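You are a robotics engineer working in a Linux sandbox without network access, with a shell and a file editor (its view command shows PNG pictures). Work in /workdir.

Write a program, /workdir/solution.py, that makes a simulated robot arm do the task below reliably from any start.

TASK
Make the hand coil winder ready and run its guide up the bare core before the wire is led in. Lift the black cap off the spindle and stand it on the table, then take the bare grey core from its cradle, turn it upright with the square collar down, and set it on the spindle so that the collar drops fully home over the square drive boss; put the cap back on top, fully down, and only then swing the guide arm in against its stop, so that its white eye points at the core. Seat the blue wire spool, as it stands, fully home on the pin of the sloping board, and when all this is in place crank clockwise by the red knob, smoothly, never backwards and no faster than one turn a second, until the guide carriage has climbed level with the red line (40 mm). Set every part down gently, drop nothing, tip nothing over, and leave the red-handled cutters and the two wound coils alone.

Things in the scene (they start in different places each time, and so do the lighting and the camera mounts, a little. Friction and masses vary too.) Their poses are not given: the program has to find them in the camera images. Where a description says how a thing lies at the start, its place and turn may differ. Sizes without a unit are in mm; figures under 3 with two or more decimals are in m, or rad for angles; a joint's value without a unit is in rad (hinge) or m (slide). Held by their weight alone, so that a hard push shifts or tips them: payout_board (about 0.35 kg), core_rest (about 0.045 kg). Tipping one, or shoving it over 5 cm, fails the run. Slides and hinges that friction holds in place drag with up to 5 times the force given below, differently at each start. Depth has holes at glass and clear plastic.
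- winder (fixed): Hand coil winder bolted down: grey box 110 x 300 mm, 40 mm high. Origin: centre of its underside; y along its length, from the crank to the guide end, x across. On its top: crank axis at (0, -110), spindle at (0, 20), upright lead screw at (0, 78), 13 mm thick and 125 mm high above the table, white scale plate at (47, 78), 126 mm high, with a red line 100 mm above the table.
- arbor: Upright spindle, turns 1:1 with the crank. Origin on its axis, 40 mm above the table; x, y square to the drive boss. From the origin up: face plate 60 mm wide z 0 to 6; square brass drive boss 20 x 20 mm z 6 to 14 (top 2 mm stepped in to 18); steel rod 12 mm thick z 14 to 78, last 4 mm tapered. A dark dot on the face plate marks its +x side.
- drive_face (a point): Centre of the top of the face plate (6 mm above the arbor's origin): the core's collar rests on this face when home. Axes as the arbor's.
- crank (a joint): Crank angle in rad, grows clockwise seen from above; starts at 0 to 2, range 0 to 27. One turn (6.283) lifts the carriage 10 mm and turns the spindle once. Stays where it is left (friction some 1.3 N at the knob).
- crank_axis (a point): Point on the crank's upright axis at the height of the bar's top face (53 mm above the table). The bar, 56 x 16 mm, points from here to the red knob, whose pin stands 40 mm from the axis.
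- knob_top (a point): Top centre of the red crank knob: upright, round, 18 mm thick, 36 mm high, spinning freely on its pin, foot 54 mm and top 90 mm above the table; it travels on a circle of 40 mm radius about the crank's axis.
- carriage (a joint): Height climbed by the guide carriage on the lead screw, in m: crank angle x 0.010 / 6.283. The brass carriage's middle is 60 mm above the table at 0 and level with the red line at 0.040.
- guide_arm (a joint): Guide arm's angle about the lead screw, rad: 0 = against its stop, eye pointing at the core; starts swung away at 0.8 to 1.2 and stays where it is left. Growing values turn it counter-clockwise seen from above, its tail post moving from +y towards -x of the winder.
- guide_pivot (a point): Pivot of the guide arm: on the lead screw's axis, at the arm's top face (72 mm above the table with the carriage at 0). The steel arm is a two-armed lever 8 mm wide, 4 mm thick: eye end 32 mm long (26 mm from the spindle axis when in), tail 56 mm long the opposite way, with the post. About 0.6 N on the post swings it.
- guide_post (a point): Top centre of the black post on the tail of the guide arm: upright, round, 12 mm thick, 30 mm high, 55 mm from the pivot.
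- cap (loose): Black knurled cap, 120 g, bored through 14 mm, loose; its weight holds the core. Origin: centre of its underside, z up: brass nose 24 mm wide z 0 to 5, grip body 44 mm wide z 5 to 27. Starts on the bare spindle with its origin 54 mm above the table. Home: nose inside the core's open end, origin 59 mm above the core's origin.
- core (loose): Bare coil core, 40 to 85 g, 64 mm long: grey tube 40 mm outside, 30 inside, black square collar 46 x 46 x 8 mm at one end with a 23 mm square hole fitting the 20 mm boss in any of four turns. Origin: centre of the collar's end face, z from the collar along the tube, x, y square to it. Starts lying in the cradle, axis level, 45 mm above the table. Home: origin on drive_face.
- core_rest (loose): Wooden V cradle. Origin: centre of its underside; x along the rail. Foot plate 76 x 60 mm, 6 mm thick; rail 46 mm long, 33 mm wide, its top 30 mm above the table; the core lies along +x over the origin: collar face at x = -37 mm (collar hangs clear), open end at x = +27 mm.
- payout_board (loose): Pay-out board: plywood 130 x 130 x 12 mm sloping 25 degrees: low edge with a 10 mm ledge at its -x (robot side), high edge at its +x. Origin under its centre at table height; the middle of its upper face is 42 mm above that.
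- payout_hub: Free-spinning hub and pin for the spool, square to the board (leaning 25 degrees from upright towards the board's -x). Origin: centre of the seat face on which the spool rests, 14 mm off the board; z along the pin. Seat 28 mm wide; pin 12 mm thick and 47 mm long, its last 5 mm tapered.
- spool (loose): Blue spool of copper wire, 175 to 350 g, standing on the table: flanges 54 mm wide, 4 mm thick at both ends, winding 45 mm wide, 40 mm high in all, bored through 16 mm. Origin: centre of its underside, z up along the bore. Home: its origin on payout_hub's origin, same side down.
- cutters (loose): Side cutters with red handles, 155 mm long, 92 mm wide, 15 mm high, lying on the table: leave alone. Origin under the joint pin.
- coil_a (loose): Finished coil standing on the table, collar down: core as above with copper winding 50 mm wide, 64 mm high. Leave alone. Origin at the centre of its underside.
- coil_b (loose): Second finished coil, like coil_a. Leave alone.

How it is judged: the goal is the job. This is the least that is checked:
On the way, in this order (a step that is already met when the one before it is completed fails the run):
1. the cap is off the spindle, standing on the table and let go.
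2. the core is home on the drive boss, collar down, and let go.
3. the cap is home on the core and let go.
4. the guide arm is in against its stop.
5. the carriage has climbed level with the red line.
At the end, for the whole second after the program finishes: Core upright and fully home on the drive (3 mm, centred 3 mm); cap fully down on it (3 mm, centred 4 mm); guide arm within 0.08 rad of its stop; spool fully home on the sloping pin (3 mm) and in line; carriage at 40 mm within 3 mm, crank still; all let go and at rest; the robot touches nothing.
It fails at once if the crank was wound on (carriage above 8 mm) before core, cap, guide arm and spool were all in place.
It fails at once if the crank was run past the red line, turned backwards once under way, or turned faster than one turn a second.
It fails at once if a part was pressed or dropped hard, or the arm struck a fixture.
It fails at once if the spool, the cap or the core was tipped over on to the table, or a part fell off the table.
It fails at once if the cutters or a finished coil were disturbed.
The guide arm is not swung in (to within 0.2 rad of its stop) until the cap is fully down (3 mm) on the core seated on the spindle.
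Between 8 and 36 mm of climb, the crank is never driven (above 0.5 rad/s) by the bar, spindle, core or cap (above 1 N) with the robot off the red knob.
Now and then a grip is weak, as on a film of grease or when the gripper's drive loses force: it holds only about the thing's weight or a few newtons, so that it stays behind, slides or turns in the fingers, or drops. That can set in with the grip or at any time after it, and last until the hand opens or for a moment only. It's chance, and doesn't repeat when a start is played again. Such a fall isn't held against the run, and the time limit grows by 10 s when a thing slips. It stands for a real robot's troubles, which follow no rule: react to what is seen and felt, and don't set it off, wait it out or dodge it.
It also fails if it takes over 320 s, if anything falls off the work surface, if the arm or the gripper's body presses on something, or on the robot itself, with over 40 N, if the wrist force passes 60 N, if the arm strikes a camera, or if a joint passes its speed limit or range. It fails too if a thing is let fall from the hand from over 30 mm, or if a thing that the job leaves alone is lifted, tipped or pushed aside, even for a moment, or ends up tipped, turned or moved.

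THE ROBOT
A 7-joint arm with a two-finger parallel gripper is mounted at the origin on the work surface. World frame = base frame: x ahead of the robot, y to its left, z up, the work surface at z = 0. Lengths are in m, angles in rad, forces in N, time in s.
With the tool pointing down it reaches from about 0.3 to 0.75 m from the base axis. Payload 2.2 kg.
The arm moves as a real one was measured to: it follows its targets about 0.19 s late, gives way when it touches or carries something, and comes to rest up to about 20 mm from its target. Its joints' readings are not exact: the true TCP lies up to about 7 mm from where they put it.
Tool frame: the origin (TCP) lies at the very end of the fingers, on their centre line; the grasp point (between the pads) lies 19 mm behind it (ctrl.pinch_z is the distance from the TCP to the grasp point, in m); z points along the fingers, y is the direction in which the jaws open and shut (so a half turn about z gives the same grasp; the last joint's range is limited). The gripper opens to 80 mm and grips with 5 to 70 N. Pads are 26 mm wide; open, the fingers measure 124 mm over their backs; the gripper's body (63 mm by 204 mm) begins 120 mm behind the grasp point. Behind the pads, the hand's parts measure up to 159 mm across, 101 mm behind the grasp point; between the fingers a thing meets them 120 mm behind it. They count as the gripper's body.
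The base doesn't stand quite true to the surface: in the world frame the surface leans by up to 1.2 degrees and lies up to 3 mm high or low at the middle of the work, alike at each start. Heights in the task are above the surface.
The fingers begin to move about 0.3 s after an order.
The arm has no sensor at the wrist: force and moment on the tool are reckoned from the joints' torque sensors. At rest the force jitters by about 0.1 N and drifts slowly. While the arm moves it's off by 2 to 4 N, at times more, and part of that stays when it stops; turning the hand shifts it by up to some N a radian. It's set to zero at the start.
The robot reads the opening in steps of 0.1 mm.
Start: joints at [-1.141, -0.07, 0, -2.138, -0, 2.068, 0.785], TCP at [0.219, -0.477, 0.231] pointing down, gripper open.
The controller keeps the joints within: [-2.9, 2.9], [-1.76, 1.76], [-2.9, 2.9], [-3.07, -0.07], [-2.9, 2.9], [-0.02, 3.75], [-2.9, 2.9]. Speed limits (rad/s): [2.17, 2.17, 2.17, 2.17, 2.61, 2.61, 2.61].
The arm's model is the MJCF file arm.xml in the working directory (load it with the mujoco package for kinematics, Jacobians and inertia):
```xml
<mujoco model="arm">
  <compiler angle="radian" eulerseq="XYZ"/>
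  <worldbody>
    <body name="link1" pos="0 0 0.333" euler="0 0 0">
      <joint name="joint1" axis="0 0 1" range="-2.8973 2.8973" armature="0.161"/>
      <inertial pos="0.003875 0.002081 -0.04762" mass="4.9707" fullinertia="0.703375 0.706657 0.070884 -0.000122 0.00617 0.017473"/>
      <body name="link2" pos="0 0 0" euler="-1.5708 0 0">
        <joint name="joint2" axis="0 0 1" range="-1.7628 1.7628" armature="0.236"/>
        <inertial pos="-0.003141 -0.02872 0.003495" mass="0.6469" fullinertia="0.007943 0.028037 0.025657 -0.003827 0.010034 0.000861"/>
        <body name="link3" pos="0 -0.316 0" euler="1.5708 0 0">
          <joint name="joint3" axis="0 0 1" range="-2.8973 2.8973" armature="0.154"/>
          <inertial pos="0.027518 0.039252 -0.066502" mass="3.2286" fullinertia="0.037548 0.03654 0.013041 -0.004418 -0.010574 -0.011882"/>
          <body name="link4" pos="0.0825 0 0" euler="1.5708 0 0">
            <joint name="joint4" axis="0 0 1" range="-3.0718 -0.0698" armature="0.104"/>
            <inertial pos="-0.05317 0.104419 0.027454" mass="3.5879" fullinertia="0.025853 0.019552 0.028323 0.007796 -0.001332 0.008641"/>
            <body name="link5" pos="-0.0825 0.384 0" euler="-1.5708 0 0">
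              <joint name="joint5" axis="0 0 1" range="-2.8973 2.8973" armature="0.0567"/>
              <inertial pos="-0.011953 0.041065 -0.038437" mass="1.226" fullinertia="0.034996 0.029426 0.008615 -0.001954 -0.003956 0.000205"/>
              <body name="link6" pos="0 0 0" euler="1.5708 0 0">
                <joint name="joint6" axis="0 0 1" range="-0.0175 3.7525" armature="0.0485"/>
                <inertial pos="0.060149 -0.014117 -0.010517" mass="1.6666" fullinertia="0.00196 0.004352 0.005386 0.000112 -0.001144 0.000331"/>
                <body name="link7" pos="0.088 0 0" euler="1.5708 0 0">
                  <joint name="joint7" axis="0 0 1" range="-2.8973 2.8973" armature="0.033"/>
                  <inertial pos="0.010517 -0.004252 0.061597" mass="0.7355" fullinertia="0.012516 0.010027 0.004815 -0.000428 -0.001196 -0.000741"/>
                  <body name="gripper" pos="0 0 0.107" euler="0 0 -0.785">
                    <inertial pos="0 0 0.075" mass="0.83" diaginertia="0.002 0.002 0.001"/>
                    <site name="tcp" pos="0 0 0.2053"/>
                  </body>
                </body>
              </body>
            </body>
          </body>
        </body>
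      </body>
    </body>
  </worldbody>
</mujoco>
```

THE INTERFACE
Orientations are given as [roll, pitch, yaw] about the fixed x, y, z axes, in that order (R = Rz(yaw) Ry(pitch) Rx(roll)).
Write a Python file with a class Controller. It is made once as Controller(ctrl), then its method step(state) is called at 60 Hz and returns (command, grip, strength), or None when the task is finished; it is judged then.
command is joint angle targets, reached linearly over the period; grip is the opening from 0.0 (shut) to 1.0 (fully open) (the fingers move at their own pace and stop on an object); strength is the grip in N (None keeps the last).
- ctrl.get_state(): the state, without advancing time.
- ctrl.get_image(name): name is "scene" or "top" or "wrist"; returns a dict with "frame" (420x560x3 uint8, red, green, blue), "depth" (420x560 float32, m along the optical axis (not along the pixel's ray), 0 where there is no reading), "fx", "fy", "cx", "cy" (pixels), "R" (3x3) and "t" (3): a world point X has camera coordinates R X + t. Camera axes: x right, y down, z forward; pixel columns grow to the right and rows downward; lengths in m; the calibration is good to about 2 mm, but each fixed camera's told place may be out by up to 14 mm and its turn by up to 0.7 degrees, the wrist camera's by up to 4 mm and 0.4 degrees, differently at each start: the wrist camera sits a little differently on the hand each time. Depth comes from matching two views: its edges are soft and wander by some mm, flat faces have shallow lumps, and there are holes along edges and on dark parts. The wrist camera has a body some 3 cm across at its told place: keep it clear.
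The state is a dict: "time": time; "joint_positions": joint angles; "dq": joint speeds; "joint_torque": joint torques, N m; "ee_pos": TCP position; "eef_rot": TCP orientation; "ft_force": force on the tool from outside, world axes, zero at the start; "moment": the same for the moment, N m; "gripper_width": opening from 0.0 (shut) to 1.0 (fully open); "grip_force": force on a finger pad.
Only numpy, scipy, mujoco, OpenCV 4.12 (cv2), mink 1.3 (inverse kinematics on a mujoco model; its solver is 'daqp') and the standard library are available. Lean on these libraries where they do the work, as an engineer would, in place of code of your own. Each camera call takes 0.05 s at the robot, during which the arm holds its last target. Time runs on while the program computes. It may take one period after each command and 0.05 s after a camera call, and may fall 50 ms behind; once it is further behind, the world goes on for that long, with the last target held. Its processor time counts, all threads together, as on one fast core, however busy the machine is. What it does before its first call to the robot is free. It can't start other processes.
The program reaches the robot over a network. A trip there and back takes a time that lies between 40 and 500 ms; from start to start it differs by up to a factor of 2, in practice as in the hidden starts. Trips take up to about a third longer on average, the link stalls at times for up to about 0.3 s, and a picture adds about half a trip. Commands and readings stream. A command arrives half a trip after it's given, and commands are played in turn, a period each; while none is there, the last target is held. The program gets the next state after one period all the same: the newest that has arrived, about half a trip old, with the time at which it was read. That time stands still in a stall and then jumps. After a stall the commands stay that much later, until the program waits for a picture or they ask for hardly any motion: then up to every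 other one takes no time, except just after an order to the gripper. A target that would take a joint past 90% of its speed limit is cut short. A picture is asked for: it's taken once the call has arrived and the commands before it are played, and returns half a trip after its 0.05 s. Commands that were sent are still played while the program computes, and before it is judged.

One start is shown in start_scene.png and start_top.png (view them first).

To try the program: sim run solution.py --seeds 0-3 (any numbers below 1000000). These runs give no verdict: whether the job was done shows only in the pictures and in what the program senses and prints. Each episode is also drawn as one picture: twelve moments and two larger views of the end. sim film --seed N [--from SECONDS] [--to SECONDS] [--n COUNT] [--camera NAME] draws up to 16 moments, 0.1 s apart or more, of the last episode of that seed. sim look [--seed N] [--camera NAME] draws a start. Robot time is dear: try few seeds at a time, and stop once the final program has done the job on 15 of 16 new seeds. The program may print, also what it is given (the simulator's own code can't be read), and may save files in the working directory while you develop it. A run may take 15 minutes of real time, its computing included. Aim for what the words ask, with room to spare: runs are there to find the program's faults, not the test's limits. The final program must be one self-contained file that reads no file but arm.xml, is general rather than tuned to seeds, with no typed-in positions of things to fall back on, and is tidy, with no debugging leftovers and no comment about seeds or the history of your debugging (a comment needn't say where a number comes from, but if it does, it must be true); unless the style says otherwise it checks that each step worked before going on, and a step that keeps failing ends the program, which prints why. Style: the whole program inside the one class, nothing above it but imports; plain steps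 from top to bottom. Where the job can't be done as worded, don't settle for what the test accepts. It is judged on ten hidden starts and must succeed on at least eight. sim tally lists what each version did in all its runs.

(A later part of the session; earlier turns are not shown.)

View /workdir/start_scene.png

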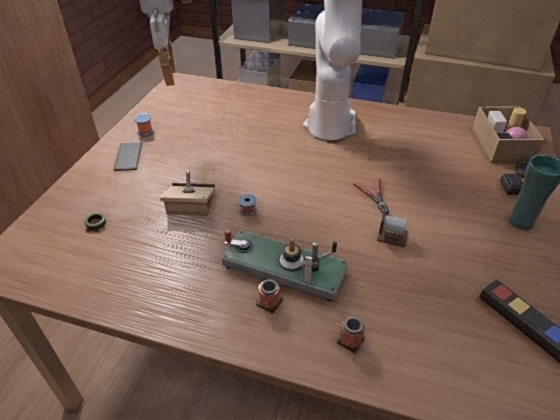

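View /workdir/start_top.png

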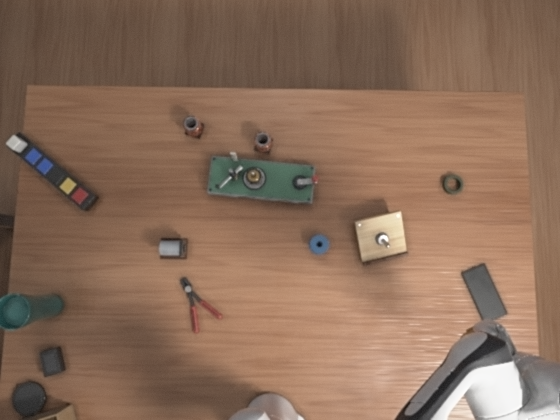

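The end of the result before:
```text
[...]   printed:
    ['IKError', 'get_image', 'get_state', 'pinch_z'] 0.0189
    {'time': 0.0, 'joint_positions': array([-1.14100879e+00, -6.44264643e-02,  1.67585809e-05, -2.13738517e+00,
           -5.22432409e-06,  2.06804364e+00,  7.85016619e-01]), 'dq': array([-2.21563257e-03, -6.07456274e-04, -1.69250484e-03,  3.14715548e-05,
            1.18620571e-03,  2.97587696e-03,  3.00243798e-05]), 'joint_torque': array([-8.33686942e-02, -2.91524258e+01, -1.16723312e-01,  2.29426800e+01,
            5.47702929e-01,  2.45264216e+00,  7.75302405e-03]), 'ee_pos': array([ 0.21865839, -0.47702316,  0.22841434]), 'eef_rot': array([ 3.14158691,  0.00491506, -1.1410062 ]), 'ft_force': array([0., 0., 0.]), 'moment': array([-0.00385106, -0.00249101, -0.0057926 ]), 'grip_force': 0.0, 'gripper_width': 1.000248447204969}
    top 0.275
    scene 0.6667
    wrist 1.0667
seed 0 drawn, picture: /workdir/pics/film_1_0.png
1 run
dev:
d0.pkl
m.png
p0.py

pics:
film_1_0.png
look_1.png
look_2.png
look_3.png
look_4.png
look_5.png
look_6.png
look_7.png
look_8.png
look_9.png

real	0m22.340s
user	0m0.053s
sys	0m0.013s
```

```bash
cd /workdir; cat > dev/a0.py <<'E'
import pickle,numpy as np,cv2
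from scipy.spatial.transform import Rotation as Ro
np.set_printoptions(precision=4,suppress=True)
D=pickle.load(open('dev/d0.pkl','rb'))
st=D['st'];R=Ro.from_euler('xyz',st['eef_rot']).as_matrix()
rows=[]
for n in ('top','scene','wrist','wrist2'):
    im=D[n];print(n,im.keys(),im['fx'],im['fy'],im['cx'],im['cy'],-im['R'].T@im['t'],'\n',im['R'])
    d=im['depth'];lo,hi=np.percentile(d[d>0],[1,90])
    c=cv2.applyColorMap(np.clip((d-lo)/(hi-lo)*255,0,255).astype('u1'),cv2.COLORMAP_TURBO);c[d==0]=0
    rows.append(np.hstack([im['frame'][...,::-1],c]))
im=D['wrist'];print('cam in tool',R.T@(-im['R'].T@im['t']-st['ee_pos']),'\n',R.T@im['R'].T)
cv2.imwrite('dev/m.png',np.vstack(rows))
for s in D['log'][::5]:print(round(s['time'],3),round(s['gripper_width'],3),round(s['grip_force'],2),s['ft_force'])
print(D['wrist']['depth'][D['wrist']['depth']>0].min())
E
python dev/a0.py
```

View /workdir/dev/m.png

View /workdir/pics/film_1_0.png

```text
top dict_keys(['frame', 'depth', 'fx', 'fy', 'cx', 'cy', 'R', 't']) 468.61193567444576 468.61193567444576 283.54906888589136 203.63910398890084 [0.3816 0.0045 1.3481] 
 [[ 0.0052 -0.9998  0.0168]
 [-0.9892 -0.0076 -0.1464]
 [ 0.1465 -0.0159 -0.9891]]
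scene dict_keys(['frame', 'depth', 'fx', 'fy', 'cx', 'cy', 'R', 't']) 470.9330135560851 470.9330135560851 275.6416179442382 209.54280747198243 [1.4138 0.2495 0.9451] 
 [[-0.2896  0.9571 -0.0065]
 [ 0.6625  0.1955 -0.7231]
 [-0.6908 -0.2137 -0.6907]]
wrist dict_keys(['frame', 'depth', 'fx', 'fy', 'cx', 'cy', 'R', 't']) 348.0617139760541 348.0617139760541 282.5254295756888 204.95259425677557 [ 0.2627 -0.5316  0.4121] 
 [[-0.9082 -0.4185  0.    ]
 [-0.4068  0.883   0.2342]
 [-0.0981  0.2127 -0.9722]]
wrist2 dict_keys(['frame', 'depth', 'fx', 'fy', 'cx', 'cy', 'R', 't']) 348.0617139760541 348.0617139760541 282.5254295756888 204.95259425677557 [ 0.2629 -0.5319  0.4093] 
 [[-0.9082 -0.4185  0.    ]
 [-0.4064  0.882   0.2388]
 [-0.0999  0.2168 -0.9711]]
cam in tool [ 0.0671 -0.0173 -0.184 ] 
 [[ 0.002  -0.9733 -0.2295]
 [ 1.      0.0019  0.0005]
 [-0.0001 -0.2295  0.9733]]
1.083 1.0 0.0 [ 0.1663 -0.3974 -0.1322]
1.167 1.0 0.0 [ 0.1721 -0.3259 -0.1539]
1.25 1.0 0.0 [ 0.2484 -0.3825 -0.1261]
1.325 1.0 0.0 [ 0.2325 -0.3798 -0.0506]
1.417 1.0 0.0 [0.1003 0.1631 0.0792]
1.508 1.0 0.0 [ 0.6222  0.2635 -0.1764]
1.592 1.0 0.0 [-0.1807  0.6138  0.0335]
1.675 0.95 0.0 [ 0.5963  1.3026 -0.8459]
1.75 0.866 0.0 [ 0.8441  1.1475 -1.3896]
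1.833 0.763 0.0 [ 0.8612  1.0716 -1.3226]
1.917 0.66 0.0 [ 0.9198  1.1558 -1.3453]
2.008 0.547 0.0 [ 0.9852  1.312  -1.4337]
2.092 0.443 0.0 [ 0.9648  1.2565 -1.757 ]
2.167 0.35 0.0 [ 0.9213  1.4245 -1.8323]
2.25 0.246 0.0 [ 0.7662  1.4747 -1.8404]
2.333 0.143 0.0 [ 0.8236  1.5729 -1.872 ]
2.425 0.036 0.0 [ 0.7203  1.4493 -1.953 ]
2.508 0.006 0.0 [ 0.7331  1.3965 -2.0334]
2.592 0.006 0.0 [ 0.8758  1.4449 -1.9377]
2.675 0.006 0.0 [ 0.9185  1.4518 -1.9465]
2.742 0.006 0.0 [ 0.8873  1.3531 -2.0105]
2.833 0.006 0.0 [ 0.8987  1.3883 -1.9298]
2.925 0.006 0.0 [ 0.9978  1.3609 -2.015 ]
3.008 0.006 0.0 [ 0.963   1.4418 -1.9643]
3.092 0.006 0.0 [ 1.0499  1.5519 -1.9914]
3.175 0.006 0.0 [ 1.0485  1.4247 -2.1158]
3.25 0.006 0.0 [ 1.1097  1.3775 -1.9477]
3.333 0.006 0.0 [ 1.0765  1.4031 -1.9799]
3.417 0.006 0.0 [ 1.0553  1.4231 -1.9571]
3.508 0.006 0.0 [ 0.9409  1.4839 -1.9373]
3.983 0.006 0.0 [ 0.8218  1.4452 -1.9213]
4.067 0.006 0.0 [ 0.7835  1.5559 -1.8125]
4.158 0.006 0.0 [ 0.8282  1.4389 -1.9045]
4.242 0.006 0.0 [ 0.8585  1.4999 -1.847 ]
4.325 0.006 0.0 [ 0.8774  1.499  -2.071 ]
4.4 0.006 0.0 [ 0.8218  1.4934 -2.0418]
4.492 0.006 0.0 [ 0.8535  1.53   -2.0258]
4.575 0.057 0.0 [ 0.8832  1.4616 -2.022 ]
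4.65 0.14 0.0 [ 0.8663  1.4574 -1.9858]
4.742 0.252 0.0 [ 0.7831  1.4445 -1.9451]
4.825 0.355 0.0 [ 0.7592  1.4629 -1.9909]
4.9 0.449 0.0 [ 0.8105  1.4817 -2.022 ]
4.983 0.49 0.0 [ 0.7798  1.4443 -2.086 ]
5.067 0.498 0.0 [ 0.7488  1.3964 -2.0216]
5.158 0.499 0.0 [ 0.644   1.3642 -2.0222]
5.233 0.499 0.0 [ 0.7251  1.3402 -1.907 ]
5.317 0.499 0.0 [ 0.6926  1.3618 -2.007 ]
5.408 0.499 0.0 [ 0.7324  1.4149 -1.9515]
5.483 0.499 0.0 [ 0.7584  1.3927 -1.9792]
5.575 0.499 0.0 [ 0.792   1.3404 -2.1254]
0.06970625
```

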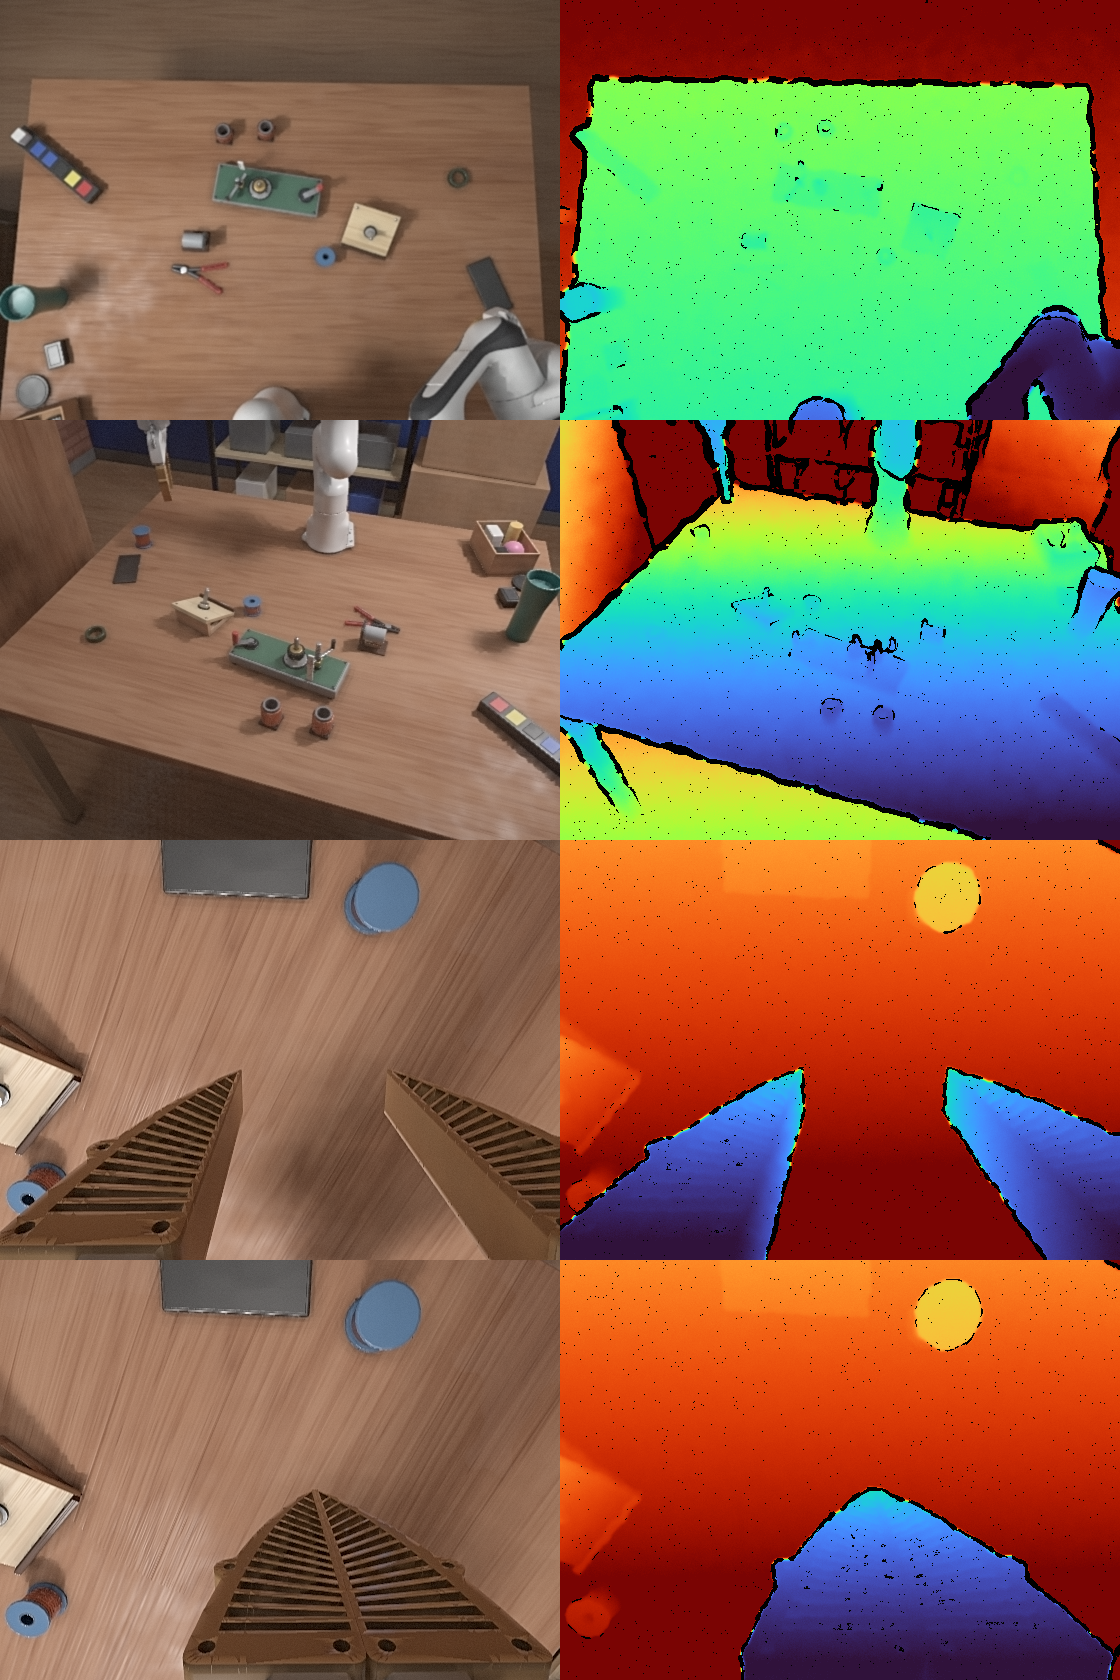

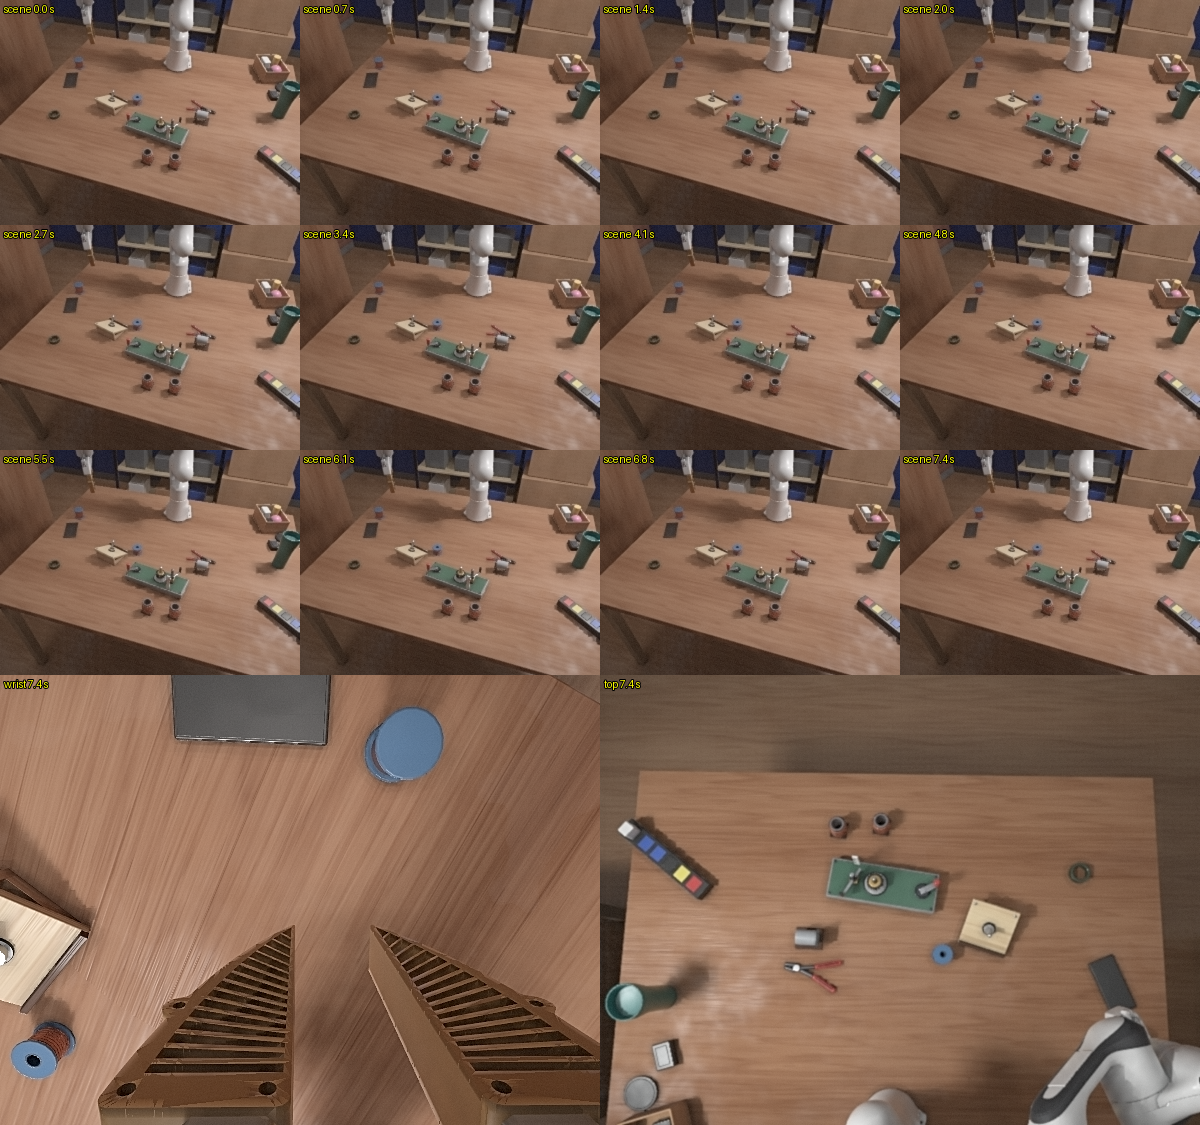

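```bash
cd /workdir; cat > dev/u.py <<'E'
import pickle,numpy as np,cv2
from scipy.spatial.transform import Rotation as Ro
np.set_printoptions(precision=4,suppress=True,linewidth=160)
def cloud(im):
    d=im['depth'];v,u=np.mgrid[:420,:560]
    P=np.dstack([(u-im['cx'])/im['fx']*d,(v-im['cy'])/im['fy']*d,d])
    return (P-im['t'])@im['R']
def hm(z,lo,hi,d):
    c=cv2.applyColorMap(np.clip((z-lo)/(hi-lo)*255,0,255).astype('u1'),cv2.COLORMAP_TURBO);c[d==0]=0;return c
def plot(series,fn,W=1500,H=230):
    out=[]
    cols=[(0,0,220),(0,150,0),(220,0,0),(0,150,200),(200,0,200),(150,150,0),(0,0,0)]
    for name,t,y in series:
        y=np.asarray(y,float);y=y.reshape(len(t),-1);t=np.asarray(t)
        im=np.full((H,W,3),255,'u1');lo,hi=np.nanmin(y),np.nanmax(y);hi+=1e-9
        st=10**np.floor(np.log10((hi-lo)/2.5));st*=1 if (hi-lo)/st<10 else 2 if (hi-lo)/st<18 else 5
        for g in np.arange(np.ceil(lo/st)*st,hi,st):
            yy=int(H-10-(g-lo)/(hi-lo)*(H-25));cv2.line(im,(0,yy),(W,yy),(220,220,220));cv2.putText(im,f'{g:.3g}',(0,yy),0,.35,(0,0,0))
        ts=max(1,int((t[-1]-t[0])/30))
        for g in np.arange(np.ceil(t[0]),t[-1],ts):
            xx=int(40+(g-t[0])/(t[-1]-t[0])*(W-45));cv2.line(im,(xx,0),(xx,H),(230,230,230));cv2.putText(im,f'{g:.0f}',(xx,H-1),0,.35,(0,0,0))
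        for k in range(y.shape[1]):
            p=np.c_[40+(t-t[0])/(t[-1]-t[0])*(W-45),H-10-(y[:,k]-lo)/(hi-lo)*(H-25)]
            cv2.polylines(im,[p[np.isfinite(p).all(1)].astype('i4')],False,cols[k%7],1,cv2.LINE_AA)
        cv2.putText(im,name,(50,12),0,.5,(0,0,0));im[-1]=0;out.append(im)
    cv2.imwrite(fn,np.vstack(out))
E
cat > dev/a1.py <<'E'
from u import *
D=pickle.load(open('dev/d0.pkl','rb'))
im=D['top'];P=cloud(im)
for n,(u,v) in dict(cap=(260,187),crank=(309,195),spool=(324,256),hub=(371,232),core=(194,240),coil=(223,132),cut=(184,270),t1=(280,330),t2=(400,130),t3=(130,130)).items():print(n,P[v,u])
a=cv2.resize(im['frame'][100:320,150:430,::-1],None,fx=3,fy=3,interpolation=cv2.INTER_CUBIC)
b=cv2.resize(hm(P[...,2],-.02,.1,im['depth'])[100:320,150:430],None,fx=3,fy=3,interpolation=0)
cv2.imwrite('dev/m.png',np.hstack([a,b]))
E
python dev/a1.py
```

View /workdir/dev/m.png

```text
cap [0.614  0.0489 0.086 ]
crank [ 0.598  -0.0874  0.0553]
spool [ 0.4298 -0.1318  0.0192]
hub [ 0.4949 -0.2579  0.0615]
core [0.4698 0.2287 0.0592]
coil [0.7897 0.1618 0.0169]
cut [0.3886 0.2634 0.0057]
t1 [ 0.2244 -0.009   0.0039]
t2 [ 0.8045 -0.3625  0.0064]
t3 [ 0.8002  0.4409 -0.0068]
```

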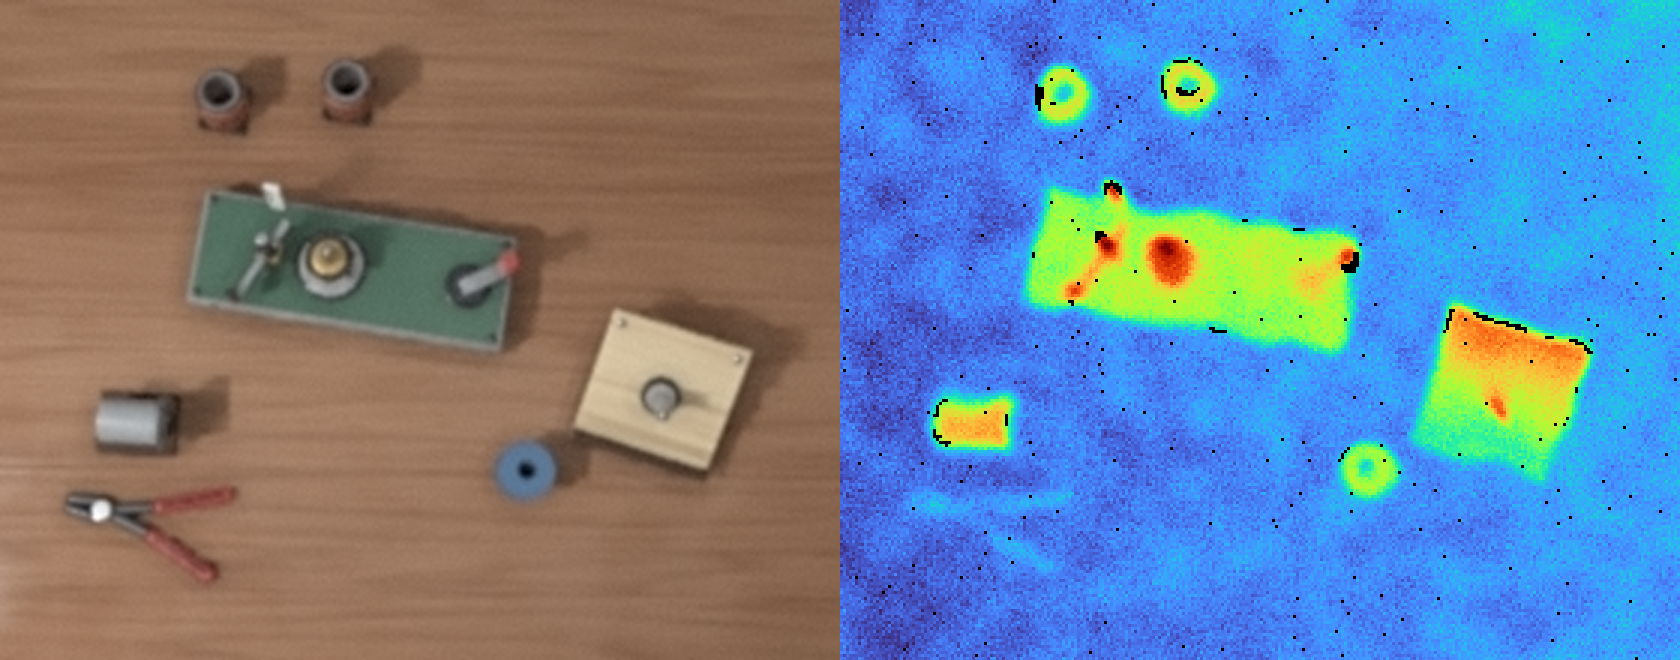

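```bash
cd /workdir; cat > dev/p1.py <<'E'
import numpy as np, pickle, time, mujoco, mink
from scipy.spatial.transform import Rotation as Ro, Slerp
def down(yaw,tilt=0):
    return Ro.from_euler('z',yaw).as_matrix()@Ro.from_euler('y',-tilt).as_matrix()@np.diag([1.,-1,-1])
class Controller:
    def __init__(s, ctrl):
        s.c=ctrl; s.g=s.job()
        s.m=mujoco.MjModel.from_xml_path('arm.xml'); s.cf=mink.Configuration(s.m)
        s.ft=mink.FrameTask('tcp','site',1.,.5,lm_damping=1e-4); s.pt=mink.PostureTask(s.m,1e-2)
        s.lim=[mink.ConfigurationLimit(s.m)]
        s.log=[];s.ims=[];s.grip=1.
    def step(s, st):
        s.st=st
        r=next(s.g,None)
        if r is not None: s.log.append((st,r[0].copy(),s.p.copy(),s.R.copy()))
        return r
    def ik(s,p,R):
        s.ft.set_target(mink.SE3.from_rotation_and_translation(mink.SO3.from_matrix(R),p))
        q=s.cf.q; q[2]*=.9; s.pt.set_target(q)
        for i in range(2):
            s.cf.integrate_inplace(mink.solve_ik(s.cf,[s.ft,s.pt],1.,'daqp',limits=s.lim),1.)
        s.p,s.R=p,R
        return s.cf.q
    def move(s,p,R,T,lin=False):
        p0=s.p;sl=Slerp([0,1],Ro.from_matrix([s.R,R]));n=int(T*60);p=np.array(p)
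        for i in range(1,n+1):
            u=i/n
            if not lin:u=u**3*(10-15*u+6*u*u)
            yield s.ik(p0+(p-p0)*u,sl(u).as_matrix()),s.grip,20
    def wait(s,T):
        for i in range(int(T*60)): yield s.cf.q,s.grip,20
    def snap(s,n):
        im=s.c.get_image('wrist');s.ims.append((n,im,s.c.get_state()))
    def job(s):
        s.cf.update(np.array(s.st['joint_positions']))
        T=s.cf.get_transform_frame_to_world('tcp','site');s.p=T.translation();s.R=T.rotation().as_matrix()
        t0=time.process_time()
        for n,p,R,T in [('hub',(.46,-.25,.17),down(-.2),2),('hub2',(.46,-.25,.12),down(-.3,.436),1.5),('spool',(.43,-.13,.11),down(0),2),('crank',(.59,-.09,.14),down(0),1.5),('cap',(.61,.05,.15),down(0),1.5),
                        ('cap2',(.61,.05,.15),down(-1.57),2),('cap3',(.60,.05,.16),down(0,.8),2),('core',(.47,.23,.13),down(0),2.5),('core2',(.47,.27,.11),down(-1.57,.8),3),('free',(.58,.05,.2),down(0),3)]:
            yield from s.move(p,R,T); yield from s.wait(1.); s.snap(n)
        p=s.p
        for d in np.eye(3):
            yield from s.move(p+d*.02,s.R,2,True); yield from s.wait(.7)
            yield from s.move(p,s.R,2,True); yield from s.wait(.7)
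        for i in range(480):
            a=i/60*2*np.pi/4
            yield s.ik(p+.04*np.array([np.cos(a)-1,-np.sin(a),0]),s.R),s.grip,20
        yield from s.wait(1)
        print(time.process_time()-t0)
        pickle.dump((s.log,s.ims),open('/workdir/dev/d1.pkl','wb'))
E
time sim run dev/p1.py --seeds 0
cat > dev/a2.py <<'E'
from u import *
log,ims=pickle.load(open('dev/d1.pkl','rb'))
t=np.array([l[0]['time'] for l in log]);g=lambda k:np.array([l[0][k] for l in log])
q=np.array([l[1] for l in log]);p=np.array([l[2] for l in log])
i=t>t[-1]-26
plot([('qerr',t,q-g('joint_positions')),('perr',t,1e3*(p-g('ee_pos'))),('F',t,g('ft_force')),('qerr',t[i],(q-g('joint_positions'))[i]),('p',t[i],1e3*(np.c_[p-p[-1],g('ee_pos')-p[-1]][i]).clip(-30,30)),('F',t[i],g('ft_force')[i])],'dev/pl.png')
for n,im,st in ims:
    k=np.searchsorted(t,st['time'])-2;R=Ro.from_euler('xyz',st['eef_rot']).as_matrix()
    print(n,q[k],'\n   ',q[k]-st['joint_positions'],p[k]-st['ee_pos'],R.T@(-im['R'].T@im['t']-st['ee_pos']))
cv2.imwrite('dev/m.png',np.vstack([np.hstack([im['frame'][...,::-1] for n,im,_ in ims[k*3:k*3+3]]) for k in range(3)]))
cv2.imwrite('dev/m2.png',np.vstack([np.hstack([hm(cloud(im)[...,2],-.01,.13,im['depth']) for n,im,_ in ims[k*3:k*3+3]]) for k in range(3)]))
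E
python dev/a2.py
```

View /workdir/dev/m.png

View /workdir/dev/m2.png

View /workdir/dev/pl.png

```text
seed 0: ran (61.98 s, 0.32 s of it while the program computed)
  peaks (forces smoothed over 0.04 s; joint_speed as a share of its limit): {'wrist_N': 1.78, 'joint_speed': 0.91}
  printed:
    7.064872186
seed 0 drawn, picture: /workdir/pics/film_2_0.png
1 run
hub [-0.5259 -0.0073  0.028  -2.2297  0.0002  2.2224  0.487 ] 
    [ 0.0163  0.0068 -0.0168  0.0144  0.0003  0.0061 -0.0178] [ 0.0067 -0.0038  0.0033] [ 0.0671 -0.0173 -0.184 ]
hub2 [-0.4357 -0.1061 -0.0245 -2.6929  0.4851  3.0019  0.1576] 
    [ 0.0137 -0.0321 -0.0075 -0.0228  0.0254  0.016  -0.0268] [-0.0017  0.0012  0.0088] [ 0.0671 -0.0173 -0.184 ]
spool [-0.3077 -0.1146  0.0143 -2.5355  0.0025  2.4209  0.4896] 
    [ 0.0184  0.0049 -0.0161  0.0244 -0.0174 -0.0384  0.0276] [ 0.0001 -0.0007  0.0042] [ 0.0671 -0.0173 -0.184 ]
crank [-0.1591  0.2361  0.0081 -1.9902 -0.0024  2.2262  0.6352] 
    [ 0.0174  0.0042 -0.015   0.0262 -0.0137 -0.0392  0.0253] [-0.0006 -0.0015  0.0055] [ 0.067  -0.0173 -0.184 ]
cap [ 0.07    0.2661  0.0126 -1.919  -0.0041  2.185   0.8695] 
    [ 0.0156  0.0072 -0.0139  0.0291 -0.01   -0.0389  0.0223] [ 0.0003 -0.0013  0.0051] [ 0.067  -0.0173 -0.184 ]
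cap2 [ 0.0959  0.2661 -0.0151 -1.9189  0.0049  2.185   2.4335] 
    [-0.0111  0.0069  0.0125  0.029  -0.0011 -0.0326  0.0201] [0.0021 0.0012 0.0059] [ 0.067  -0.0173 -0.184 ]
cap3 [-1.4067  0.1825  1.3818 -2.3879 -2.2562  3.0062  2.8973] 
    [-0.007   0.0141  0.0161  0.0079 -0.0173 -0.0222  0.025 ] [0.0067 0.0006 0.0056] [ 0.067  -0.0173 -0.184 ]
core [ 0.4451  0.0509  0.0101 -2.272  -0.0007  2.3229  1.2406] 
    [ 0.0161  0.0044 -0.0178  0.0254  0.0256 -0.0372 -0.0294] [-0.0008  0.003   0.0051] [ 0.0671 -0.0173 -0.184 ]
core2 [ 1.5868  0.9553 -1.0302 -1.5981  0.1394  1.6682  2.8973] 
    [ 0.0117  0.0154 -0.0264  0.0183  0.0206 -0.0318  0.0097] [-0.0023  0.0015  0.0075] [ 0.067  -0.0173 -0.184 ]
free [ 0.0947  0.1256 -0.009  -1.9777  0.0013  2.1033  0.8701] 
    [-0.0173  0.0076  0.014   0.0293  0.0225 -0.0387 -0.027 ] [-0.0005  0.0031  0.0056] [ 0.067  -0.0173 -0.184 ]

real	1m59.869s
user	0m0.032s
sys	0m0.029s
```

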